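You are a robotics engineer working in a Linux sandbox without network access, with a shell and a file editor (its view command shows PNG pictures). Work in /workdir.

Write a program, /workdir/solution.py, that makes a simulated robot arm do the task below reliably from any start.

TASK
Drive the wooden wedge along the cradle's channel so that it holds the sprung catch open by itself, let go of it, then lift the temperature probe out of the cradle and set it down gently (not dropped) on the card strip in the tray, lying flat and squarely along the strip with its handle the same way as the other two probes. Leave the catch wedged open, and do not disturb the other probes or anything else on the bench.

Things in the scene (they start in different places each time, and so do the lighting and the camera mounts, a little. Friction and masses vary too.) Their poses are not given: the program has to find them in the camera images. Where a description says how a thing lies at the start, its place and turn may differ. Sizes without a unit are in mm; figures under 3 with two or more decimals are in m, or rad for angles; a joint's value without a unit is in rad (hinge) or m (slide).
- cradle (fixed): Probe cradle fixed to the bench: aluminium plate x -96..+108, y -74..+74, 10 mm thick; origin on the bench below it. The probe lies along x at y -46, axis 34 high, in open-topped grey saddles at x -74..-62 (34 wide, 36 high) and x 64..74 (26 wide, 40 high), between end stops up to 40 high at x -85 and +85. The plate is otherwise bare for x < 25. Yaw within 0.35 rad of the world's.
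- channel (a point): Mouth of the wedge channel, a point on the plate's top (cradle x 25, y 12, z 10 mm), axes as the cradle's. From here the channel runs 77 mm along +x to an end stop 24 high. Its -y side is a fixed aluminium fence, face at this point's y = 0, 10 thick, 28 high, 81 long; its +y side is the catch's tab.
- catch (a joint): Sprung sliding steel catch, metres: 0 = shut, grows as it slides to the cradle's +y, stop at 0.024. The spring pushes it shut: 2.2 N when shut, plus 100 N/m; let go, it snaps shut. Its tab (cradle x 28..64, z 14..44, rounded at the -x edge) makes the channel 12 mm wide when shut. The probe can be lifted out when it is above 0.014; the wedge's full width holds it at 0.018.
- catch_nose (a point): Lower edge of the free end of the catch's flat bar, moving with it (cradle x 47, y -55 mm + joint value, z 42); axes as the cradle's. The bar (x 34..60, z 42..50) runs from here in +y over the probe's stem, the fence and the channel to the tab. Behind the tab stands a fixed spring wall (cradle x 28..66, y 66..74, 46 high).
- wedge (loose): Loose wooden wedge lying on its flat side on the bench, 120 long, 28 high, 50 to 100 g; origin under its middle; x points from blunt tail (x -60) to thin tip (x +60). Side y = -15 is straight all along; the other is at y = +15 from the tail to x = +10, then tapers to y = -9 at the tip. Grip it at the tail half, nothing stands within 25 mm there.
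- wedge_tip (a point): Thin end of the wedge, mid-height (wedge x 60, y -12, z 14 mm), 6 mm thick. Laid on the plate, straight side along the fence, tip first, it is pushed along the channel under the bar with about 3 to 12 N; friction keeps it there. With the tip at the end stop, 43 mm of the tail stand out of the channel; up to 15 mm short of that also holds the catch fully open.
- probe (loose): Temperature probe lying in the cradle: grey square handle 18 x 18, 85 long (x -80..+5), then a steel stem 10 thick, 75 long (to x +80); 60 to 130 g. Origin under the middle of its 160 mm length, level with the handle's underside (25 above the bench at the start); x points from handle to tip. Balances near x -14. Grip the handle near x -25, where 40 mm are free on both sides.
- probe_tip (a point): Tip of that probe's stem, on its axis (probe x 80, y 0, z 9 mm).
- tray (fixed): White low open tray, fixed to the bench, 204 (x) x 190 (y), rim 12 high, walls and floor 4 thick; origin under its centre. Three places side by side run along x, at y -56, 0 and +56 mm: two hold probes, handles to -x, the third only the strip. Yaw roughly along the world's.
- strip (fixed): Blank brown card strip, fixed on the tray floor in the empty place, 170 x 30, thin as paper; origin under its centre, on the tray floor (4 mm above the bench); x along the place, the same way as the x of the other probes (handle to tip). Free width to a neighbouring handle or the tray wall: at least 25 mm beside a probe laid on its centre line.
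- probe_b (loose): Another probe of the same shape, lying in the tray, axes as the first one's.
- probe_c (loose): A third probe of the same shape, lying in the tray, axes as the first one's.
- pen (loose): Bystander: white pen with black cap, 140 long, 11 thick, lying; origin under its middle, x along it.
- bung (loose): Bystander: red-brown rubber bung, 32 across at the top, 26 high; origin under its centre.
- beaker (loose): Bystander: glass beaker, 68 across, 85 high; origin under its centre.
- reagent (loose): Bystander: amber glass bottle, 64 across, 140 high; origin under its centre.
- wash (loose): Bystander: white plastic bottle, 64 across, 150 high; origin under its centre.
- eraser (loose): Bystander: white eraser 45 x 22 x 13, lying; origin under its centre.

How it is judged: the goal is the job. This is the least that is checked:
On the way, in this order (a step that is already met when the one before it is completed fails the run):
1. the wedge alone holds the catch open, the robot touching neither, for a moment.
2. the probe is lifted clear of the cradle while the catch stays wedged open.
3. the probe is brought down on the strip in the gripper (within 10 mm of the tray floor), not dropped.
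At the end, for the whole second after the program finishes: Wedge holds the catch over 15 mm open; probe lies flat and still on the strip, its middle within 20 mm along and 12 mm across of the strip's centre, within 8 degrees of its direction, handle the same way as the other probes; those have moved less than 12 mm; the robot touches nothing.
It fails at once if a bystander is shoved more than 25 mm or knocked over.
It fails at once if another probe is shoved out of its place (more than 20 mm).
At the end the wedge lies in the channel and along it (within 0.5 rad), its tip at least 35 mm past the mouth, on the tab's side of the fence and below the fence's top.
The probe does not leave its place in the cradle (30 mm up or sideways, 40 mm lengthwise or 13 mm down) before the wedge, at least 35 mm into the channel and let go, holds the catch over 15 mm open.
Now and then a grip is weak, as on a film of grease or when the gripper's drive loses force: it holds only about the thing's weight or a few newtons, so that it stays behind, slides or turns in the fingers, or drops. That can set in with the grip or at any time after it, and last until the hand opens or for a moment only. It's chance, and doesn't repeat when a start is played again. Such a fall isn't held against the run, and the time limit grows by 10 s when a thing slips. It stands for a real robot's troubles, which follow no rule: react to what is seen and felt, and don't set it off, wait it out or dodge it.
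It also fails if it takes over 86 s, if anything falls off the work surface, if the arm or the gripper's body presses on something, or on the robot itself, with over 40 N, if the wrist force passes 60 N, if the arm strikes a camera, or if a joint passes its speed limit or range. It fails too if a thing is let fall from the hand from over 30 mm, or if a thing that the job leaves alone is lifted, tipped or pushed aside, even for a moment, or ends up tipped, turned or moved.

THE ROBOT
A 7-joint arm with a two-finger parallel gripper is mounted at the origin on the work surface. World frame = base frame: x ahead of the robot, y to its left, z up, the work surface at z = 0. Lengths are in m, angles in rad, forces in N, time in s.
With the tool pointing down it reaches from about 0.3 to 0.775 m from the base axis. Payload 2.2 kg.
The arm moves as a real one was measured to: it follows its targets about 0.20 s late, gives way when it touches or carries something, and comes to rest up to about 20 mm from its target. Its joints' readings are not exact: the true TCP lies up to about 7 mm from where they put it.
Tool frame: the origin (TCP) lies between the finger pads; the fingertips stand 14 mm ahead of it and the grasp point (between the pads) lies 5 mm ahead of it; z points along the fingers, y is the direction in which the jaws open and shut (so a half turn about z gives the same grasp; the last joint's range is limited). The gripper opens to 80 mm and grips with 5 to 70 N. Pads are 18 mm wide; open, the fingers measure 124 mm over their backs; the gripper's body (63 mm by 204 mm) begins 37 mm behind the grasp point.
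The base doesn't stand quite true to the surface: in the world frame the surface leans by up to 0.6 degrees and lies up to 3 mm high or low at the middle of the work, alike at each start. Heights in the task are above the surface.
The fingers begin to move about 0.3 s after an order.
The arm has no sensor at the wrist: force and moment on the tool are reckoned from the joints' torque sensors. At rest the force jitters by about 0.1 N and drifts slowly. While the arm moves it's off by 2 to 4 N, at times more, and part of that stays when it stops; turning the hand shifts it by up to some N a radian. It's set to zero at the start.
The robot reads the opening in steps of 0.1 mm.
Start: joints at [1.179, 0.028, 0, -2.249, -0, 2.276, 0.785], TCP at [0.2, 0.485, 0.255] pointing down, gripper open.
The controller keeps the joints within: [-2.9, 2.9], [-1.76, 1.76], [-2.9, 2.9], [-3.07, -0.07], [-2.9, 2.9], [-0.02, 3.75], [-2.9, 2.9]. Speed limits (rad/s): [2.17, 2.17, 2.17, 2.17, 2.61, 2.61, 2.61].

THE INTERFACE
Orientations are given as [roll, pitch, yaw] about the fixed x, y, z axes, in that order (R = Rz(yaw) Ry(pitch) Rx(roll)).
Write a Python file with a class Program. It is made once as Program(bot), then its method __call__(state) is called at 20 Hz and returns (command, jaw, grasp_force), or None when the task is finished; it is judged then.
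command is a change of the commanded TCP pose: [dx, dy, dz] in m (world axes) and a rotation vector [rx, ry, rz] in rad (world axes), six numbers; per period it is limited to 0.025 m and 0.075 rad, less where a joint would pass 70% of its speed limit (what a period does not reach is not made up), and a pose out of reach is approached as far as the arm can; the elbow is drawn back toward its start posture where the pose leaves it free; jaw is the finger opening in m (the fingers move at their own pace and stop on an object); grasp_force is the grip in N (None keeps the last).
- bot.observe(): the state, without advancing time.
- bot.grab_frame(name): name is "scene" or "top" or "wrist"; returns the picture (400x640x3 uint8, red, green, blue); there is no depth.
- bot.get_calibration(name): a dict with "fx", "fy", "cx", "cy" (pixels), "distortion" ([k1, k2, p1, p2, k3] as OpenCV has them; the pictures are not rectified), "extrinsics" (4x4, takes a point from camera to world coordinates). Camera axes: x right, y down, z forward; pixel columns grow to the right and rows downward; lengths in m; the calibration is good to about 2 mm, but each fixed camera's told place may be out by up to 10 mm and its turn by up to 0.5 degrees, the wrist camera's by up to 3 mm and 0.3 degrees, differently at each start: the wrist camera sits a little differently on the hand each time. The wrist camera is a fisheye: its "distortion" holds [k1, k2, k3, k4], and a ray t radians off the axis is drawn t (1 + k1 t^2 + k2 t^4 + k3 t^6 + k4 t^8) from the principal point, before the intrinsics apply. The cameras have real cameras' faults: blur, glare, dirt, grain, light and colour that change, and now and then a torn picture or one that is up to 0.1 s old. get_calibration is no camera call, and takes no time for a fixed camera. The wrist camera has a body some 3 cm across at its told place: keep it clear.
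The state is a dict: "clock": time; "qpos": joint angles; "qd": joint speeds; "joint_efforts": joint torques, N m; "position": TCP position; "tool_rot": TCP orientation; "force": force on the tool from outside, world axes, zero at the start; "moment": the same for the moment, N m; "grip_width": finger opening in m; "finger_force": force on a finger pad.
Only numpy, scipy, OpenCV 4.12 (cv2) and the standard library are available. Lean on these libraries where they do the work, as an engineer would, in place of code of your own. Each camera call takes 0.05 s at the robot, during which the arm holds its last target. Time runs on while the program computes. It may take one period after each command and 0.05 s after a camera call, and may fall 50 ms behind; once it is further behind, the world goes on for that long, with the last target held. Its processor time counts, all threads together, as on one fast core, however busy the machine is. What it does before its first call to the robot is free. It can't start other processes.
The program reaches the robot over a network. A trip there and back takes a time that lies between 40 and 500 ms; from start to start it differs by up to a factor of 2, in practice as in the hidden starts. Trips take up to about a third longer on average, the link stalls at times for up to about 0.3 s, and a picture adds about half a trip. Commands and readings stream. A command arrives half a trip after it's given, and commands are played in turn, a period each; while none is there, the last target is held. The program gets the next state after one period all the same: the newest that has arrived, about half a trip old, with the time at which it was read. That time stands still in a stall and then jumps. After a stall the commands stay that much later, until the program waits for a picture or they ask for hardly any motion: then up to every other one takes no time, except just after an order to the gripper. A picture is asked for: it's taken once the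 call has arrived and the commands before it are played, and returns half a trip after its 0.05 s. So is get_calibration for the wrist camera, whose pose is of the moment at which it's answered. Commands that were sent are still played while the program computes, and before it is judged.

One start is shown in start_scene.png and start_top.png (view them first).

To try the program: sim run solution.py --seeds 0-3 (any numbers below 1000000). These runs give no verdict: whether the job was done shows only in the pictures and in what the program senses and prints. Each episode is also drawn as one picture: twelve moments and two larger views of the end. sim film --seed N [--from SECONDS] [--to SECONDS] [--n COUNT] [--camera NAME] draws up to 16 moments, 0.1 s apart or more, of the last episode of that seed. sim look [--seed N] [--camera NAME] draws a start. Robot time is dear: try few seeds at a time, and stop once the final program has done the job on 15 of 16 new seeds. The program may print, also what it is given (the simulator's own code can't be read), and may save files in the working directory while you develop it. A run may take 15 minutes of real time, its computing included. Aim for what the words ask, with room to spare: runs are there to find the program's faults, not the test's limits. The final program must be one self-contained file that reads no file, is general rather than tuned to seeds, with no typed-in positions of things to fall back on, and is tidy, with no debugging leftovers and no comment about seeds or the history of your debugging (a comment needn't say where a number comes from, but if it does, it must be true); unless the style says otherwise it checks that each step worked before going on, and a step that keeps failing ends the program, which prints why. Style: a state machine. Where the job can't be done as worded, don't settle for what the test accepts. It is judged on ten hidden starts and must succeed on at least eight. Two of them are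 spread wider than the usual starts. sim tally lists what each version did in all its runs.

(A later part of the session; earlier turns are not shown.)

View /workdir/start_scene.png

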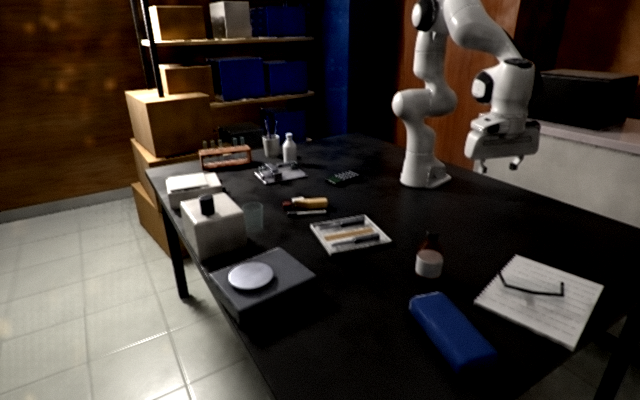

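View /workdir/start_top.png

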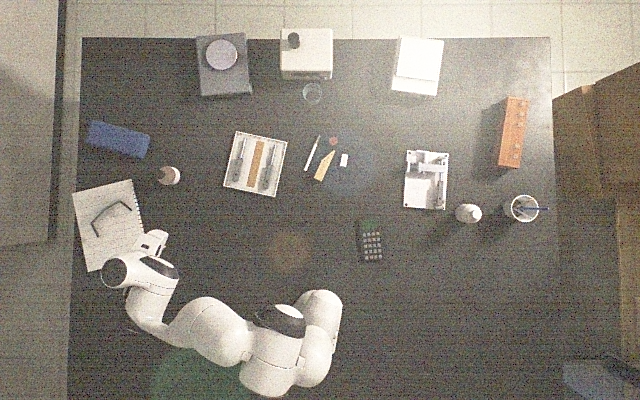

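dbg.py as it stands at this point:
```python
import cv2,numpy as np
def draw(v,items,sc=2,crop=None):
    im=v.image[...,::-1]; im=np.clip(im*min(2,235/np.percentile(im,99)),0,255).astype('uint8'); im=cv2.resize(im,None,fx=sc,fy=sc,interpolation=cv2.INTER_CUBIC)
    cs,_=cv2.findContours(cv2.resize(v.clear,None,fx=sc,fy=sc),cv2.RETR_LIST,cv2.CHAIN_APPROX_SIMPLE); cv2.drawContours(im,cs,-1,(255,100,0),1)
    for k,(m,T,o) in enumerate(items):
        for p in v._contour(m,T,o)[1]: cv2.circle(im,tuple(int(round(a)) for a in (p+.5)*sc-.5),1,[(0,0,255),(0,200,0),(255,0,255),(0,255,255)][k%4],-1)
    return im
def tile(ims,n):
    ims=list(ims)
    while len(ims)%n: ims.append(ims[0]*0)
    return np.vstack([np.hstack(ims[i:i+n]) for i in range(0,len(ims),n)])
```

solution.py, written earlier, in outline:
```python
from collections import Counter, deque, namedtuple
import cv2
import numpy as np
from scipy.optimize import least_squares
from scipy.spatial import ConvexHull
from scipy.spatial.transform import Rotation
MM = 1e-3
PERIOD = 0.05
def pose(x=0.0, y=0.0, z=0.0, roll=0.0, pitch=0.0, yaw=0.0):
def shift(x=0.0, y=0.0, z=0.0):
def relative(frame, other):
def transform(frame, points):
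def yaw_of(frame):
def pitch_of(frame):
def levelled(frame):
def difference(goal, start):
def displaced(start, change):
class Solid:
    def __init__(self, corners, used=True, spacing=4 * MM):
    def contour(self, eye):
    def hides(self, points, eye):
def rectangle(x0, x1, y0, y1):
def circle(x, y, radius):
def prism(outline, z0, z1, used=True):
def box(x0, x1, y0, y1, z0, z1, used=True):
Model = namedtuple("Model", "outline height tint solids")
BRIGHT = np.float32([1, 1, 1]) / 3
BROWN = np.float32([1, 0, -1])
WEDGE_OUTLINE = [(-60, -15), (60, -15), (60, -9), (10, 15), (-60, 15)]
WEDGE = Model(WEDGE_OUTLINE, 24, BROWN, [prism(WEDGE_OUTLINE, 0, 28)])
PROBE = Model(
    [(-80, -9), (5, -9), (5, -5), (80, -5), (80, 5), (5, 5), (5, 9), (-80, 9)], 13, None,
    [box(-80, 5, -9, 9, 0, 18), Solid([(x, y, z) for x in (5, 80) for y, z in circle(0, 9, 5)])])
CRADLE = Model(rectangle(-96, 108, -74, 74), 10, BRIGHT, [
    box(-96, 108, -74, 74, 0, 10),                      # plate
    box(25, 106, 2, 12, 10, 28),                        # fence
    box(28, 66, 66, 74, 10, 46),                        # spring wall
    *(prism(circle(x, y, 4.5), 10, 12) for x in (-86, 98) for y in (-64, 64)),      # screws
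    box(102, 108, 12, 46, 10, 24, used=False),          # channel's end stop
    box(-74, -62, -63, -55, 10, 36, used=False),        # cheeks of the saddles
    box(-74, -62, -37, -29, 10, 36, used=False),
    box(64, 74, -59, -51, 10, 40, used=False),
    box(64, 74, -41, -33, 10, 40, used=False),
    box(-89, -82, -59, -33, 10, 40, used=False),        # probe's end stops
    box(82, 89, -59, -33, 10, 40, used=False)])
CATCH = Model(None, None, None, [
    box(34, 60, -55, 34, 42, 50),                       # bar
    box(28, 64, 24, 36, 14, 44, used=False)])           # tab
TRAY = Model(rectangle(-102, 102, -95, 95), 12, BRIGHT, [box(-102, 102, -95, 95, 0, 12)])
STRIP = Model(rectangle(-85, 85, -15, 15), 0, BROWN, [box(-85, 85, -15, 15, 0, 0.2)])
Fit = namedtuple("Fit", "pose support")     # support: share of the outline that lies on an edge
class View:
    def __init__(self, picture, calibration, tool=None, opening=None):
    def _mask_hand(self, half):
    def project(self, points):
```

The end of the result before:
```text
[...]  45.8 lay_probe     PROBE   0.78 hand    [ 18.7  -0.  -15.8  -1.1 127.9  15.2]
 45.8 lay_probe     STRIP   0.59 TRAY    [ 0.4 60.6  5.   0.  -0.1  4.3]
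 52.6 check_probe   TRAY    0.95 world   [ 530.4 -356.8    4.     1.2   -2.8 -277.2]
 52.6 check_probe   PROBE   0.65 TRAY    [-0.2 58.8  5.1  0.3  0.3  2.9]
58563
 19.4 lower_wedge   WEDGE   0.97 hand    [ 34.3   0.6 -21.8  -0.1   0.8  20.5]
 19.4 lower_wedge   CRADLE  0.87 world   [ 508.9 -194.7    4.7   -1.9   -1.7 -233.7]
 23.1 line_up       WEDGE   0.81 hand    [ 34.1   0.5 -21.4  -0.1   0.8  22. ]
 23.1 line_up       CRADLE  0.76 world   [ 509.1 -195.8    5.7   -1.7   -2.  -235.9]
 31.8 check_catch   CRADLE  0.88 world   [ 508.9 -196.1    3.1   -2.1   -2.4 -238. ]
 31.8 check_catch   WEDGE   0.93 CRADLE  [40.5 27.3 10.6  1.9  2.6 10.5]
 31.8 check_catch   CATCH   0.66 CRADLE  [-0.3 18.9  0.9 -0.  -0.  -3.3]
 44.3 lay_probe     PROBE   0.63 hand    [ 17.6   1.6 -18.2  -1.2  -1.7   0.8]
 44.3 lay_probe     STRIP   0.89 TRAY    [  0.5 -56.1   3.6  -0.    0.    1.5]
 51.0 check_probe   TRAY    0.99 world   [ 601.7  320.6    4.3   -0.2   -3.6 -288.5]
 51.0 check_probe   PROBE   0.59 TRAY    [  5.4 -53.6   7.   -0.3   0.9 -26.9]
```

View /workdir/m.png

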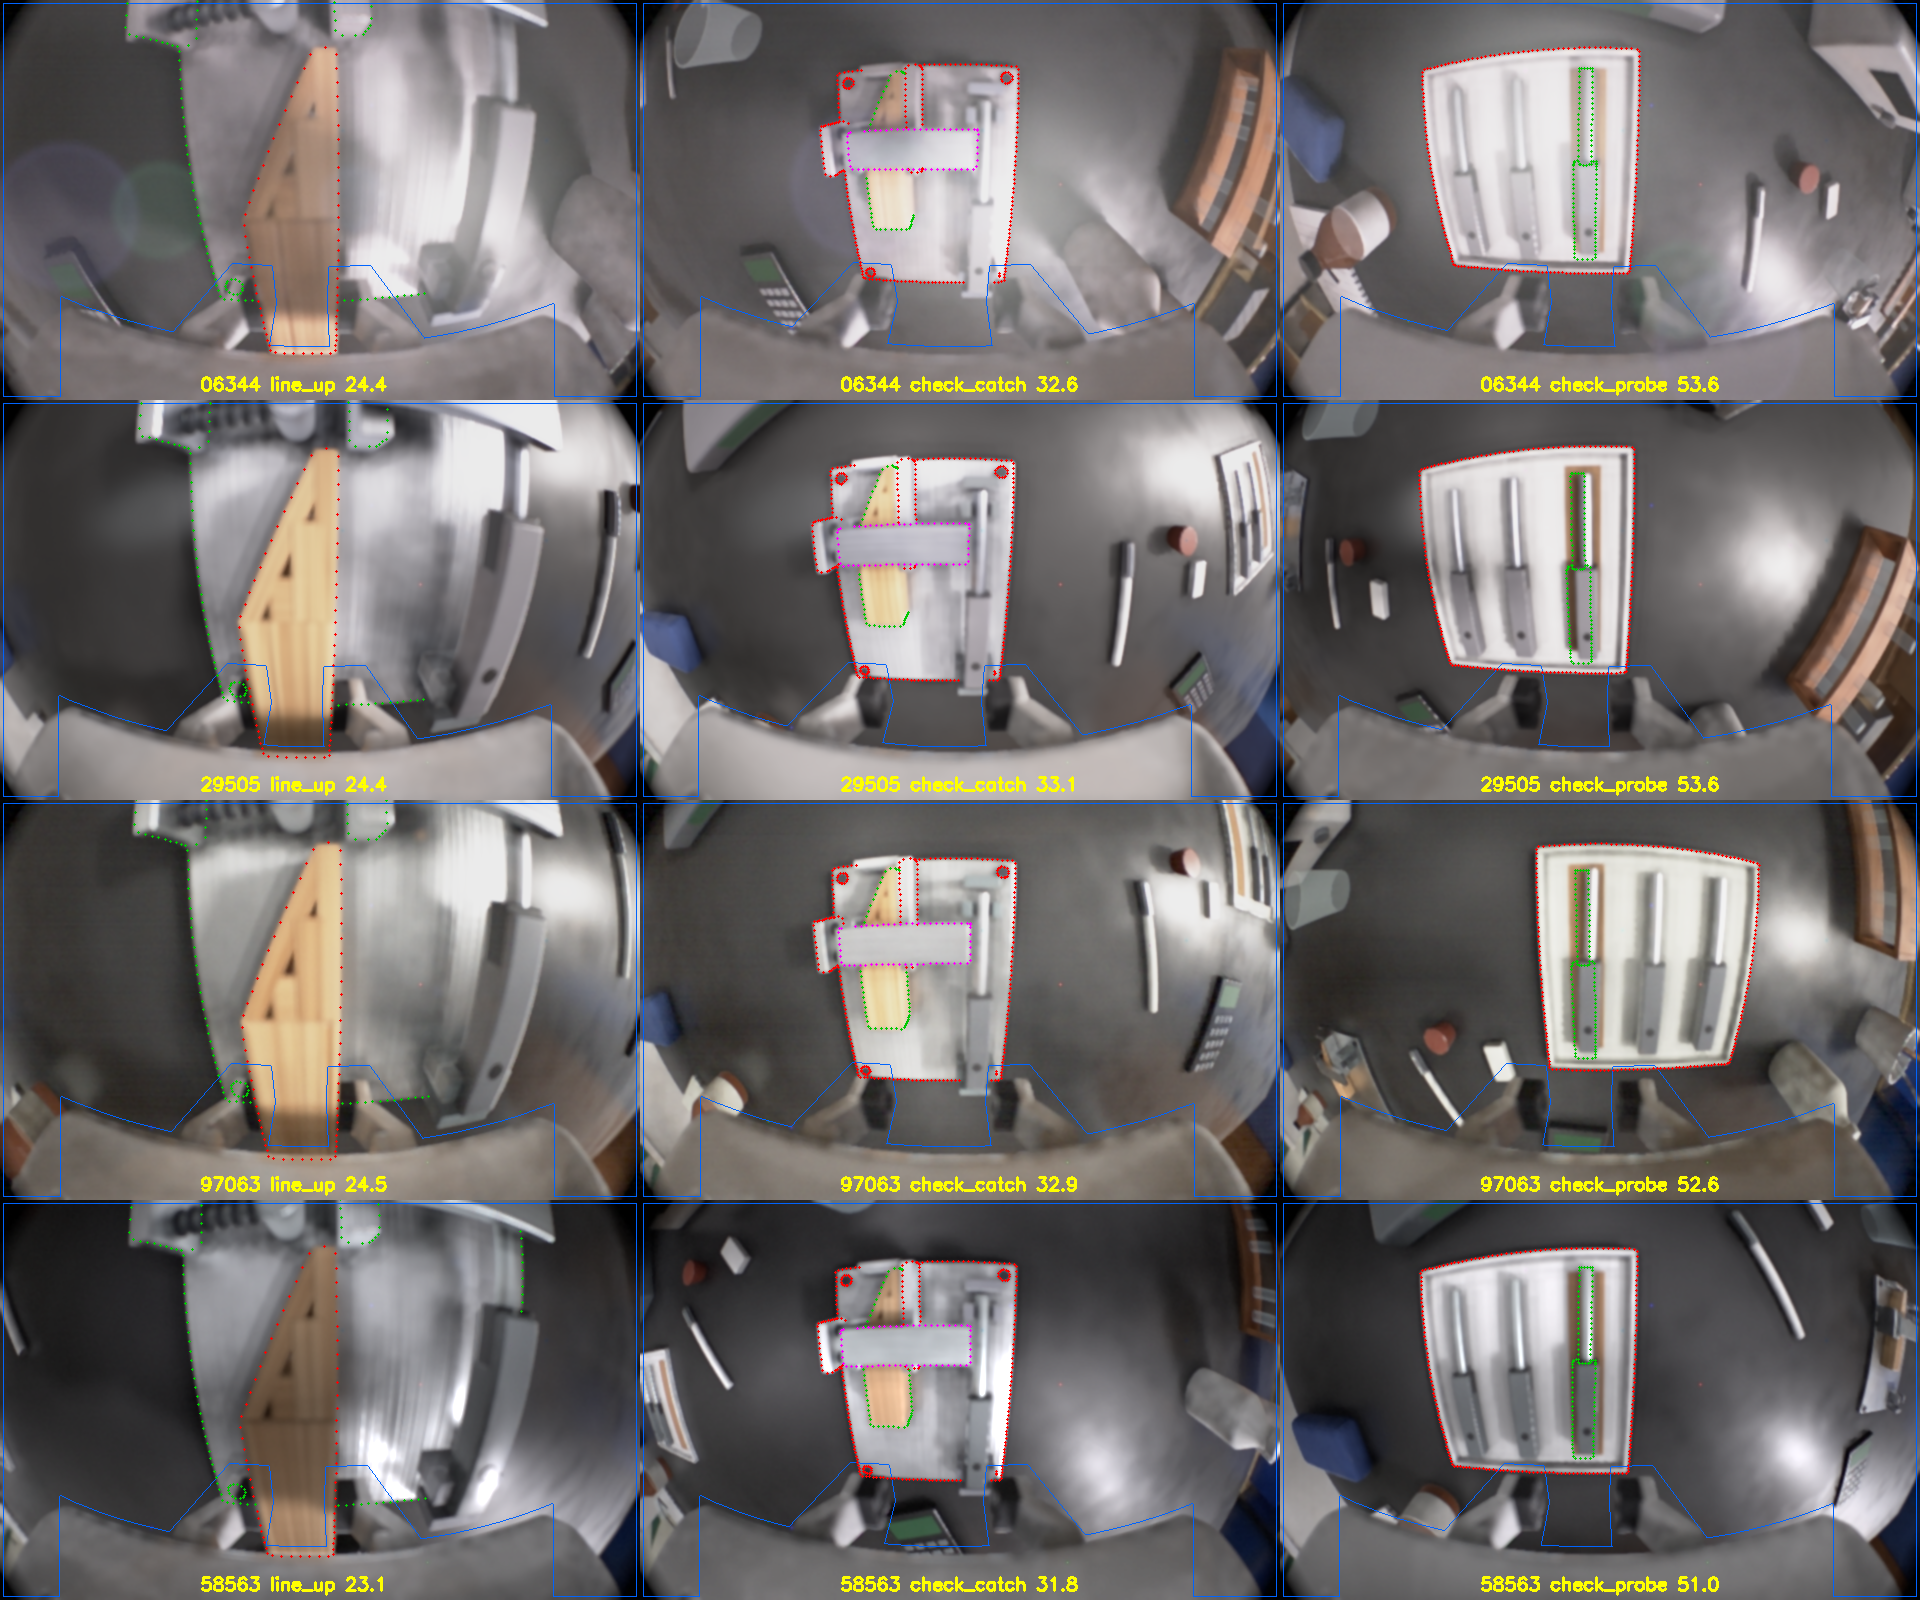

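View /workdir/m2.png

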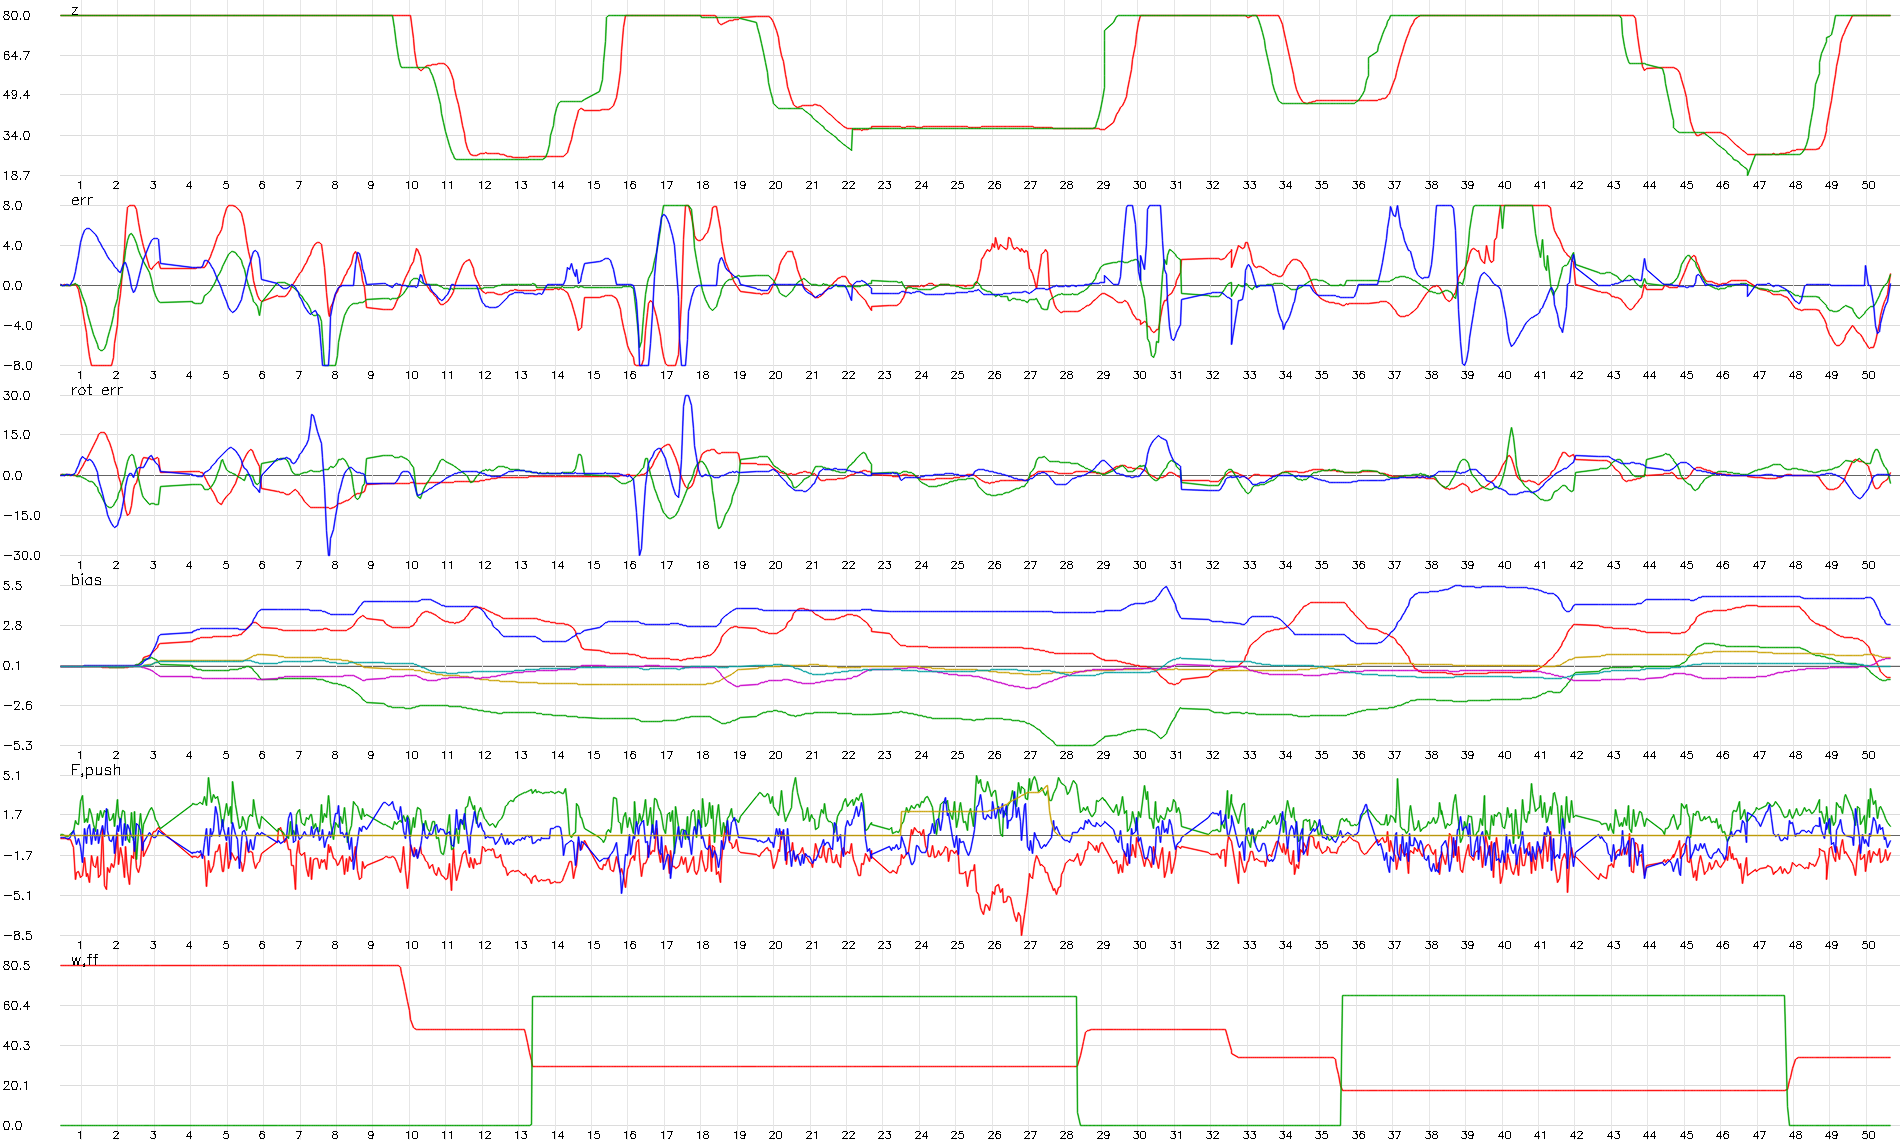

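```bash
cd /workdir; cat > a.py <<'E'
import pickle,glob
from solution import *
from dbg import *
np.set_printoptions(precision=1,suppress=True,linewidth=170)
ims=[]
for f in sorted(glob.glob('d/r_*.pkl')):
  L=pickle.load(open(f,'rb'));A=np.array(L['log']);m=(A[:,25]==0)&(A[:,22]<.0305)&(A[:,22]>.01)&(A[:,23]<45);print(f,'weak',m.sum())
  for w in L['views']:
    if w['state'] not in('carry_probe','lay_probe'):continue
    v=View(*w['args']);g=v.tool@np.linalg.inv(PROBE_GRIP.tool)
    F=v.fit(PROBE,g,SWUNG,reaches=(14,8,4,3));H=v.fit(PROBE,g,HELD*[1,.3,1,1,1,.2],reaches=(6,4,3,3))
    print(w['state'],'%.2f'%F.support,difference(relative(v.tool@DOWN,F.pose),np.eye(4))*1e3,'%.2f'%H.support,difference(relative(v.tool@DOWN,H.pose),np.eye(4))*1e3)
    ims.append(draw(v,[(PROBE,F.pose,()),(PROBE,H.pose,())],2)[40:680,530:730])
cv2.imwrite('m.png',tile(ims,9))
E
python3 a.py
```

View /workdir/m.png

```text
d/r_03835.pkl weak 2
carry_probe 0.73 [ 17.3  -0.6 -17.5   0.   38.8  12.9] 0.59 [ 20.7  -0.4 -18.    0.   -0.    2.3]
d/r_05806.pkl weak 3
carry_probe 0.72 [ 18.   -0.2 -17.9  -0.   38.    0.3] 0.73 [ 18.3  -0.  -20.5  -0.    0.   -0.7]
d/r_06344.pkl weak 2
carry_probe 0.78 [ 18.6  -0.1 -21.1  -0.    0.6  -3.8] 0.77 [ 18.5  -0.2 -20.7  -0.    0.   -2.3]
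lay_probe 0.73 [ 21.6  -0.6 -17.4   0.  -36.6  -5.2] 0.79 [ 18.5  -0.3 -20.8   0.    0.   -2.7]
d/r_29505.pkl weak 3
carry_probe 0.67 [ 20.2   0.6 -20.9  -0.   21.9   6.8] 0.68 [ 20.2   0.6 -21.2  -0.   -0.    3.5]
lay_probe 0.72 [ 20.5   1.6 -18.5  -0.   17.3  -6.4] 0.73 [ 20.6   1.3 -18.7  -0.    0.   -1.9]
d/r_46647.pkl weak 19
carry_probe 0.72 [ 18.9  -0.7 -17.5   0.  -30.2  -1.4] 0.63 [ 19.8  -0.5 -18.1   0.   -0.   -0.4]
lay_probe 0.77 [ 21.2  -0.9 -14.5   0.  -26.2  -1.5] 0.76 [ 19.   -0.7 -17.4   0.   -0.   -0.6]
d/r_58563.pkl weak 3
carry_probe 0.77 [ 18.7  -0.1 -20.1   0.   24.7  -3.7] 0.73 [ 18.7  -0.2 -20.7   0.    0.   -3.3]
lay_probe 0.62 [ 20.2   1.2 -14.6  -0.  -46.4  -3.4] 0.54 [ 21.   -0.5 -17.1   0.   -0.   -1.2]
d/r_78077.pkl weak 2
carry_probe 0.64 [ 18.   -0.1 -20.3  -0.    2.7  -0.6] 0.56 [ 19.5  -0.3 -18.6   0.    0.   -0.3]
lay_probe 0.70 [ 20.5   0.5 -12.1   0.  -84.1 -11. ] 0.68 [ 19.8  -0.2 -18.    0.    0.   -1.9]
d/r_97063.pkl weak 2
carry_probe 0.70 [ 18.9  -0.2 -16.6  -0.  143.7  -1.7] 0.56 [ 21.2  -0.2 -17.4   0.   -0.    0.9]
lay_probe 0.67 [ 21.3  -0.2 -15.4   0.   36.    9.3] 0.72 [ 20.9   0.1 -15.1  -0.    0.    0.9]
d/r_99562.pkl weak 4
carry_probe 0.78 [ 17.4   0.4 -21.5   0.   -1.4   0.9] 0.66 [ 19.5   0.1 -18.3   0.   -0.    0.7]
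lay_probe 0.67 [ 19.2  -0.  -17.8  -0.   23.2   1.7] 0.72 [ 19.2   0.  -18.2   0.    0.   -0.9]
```

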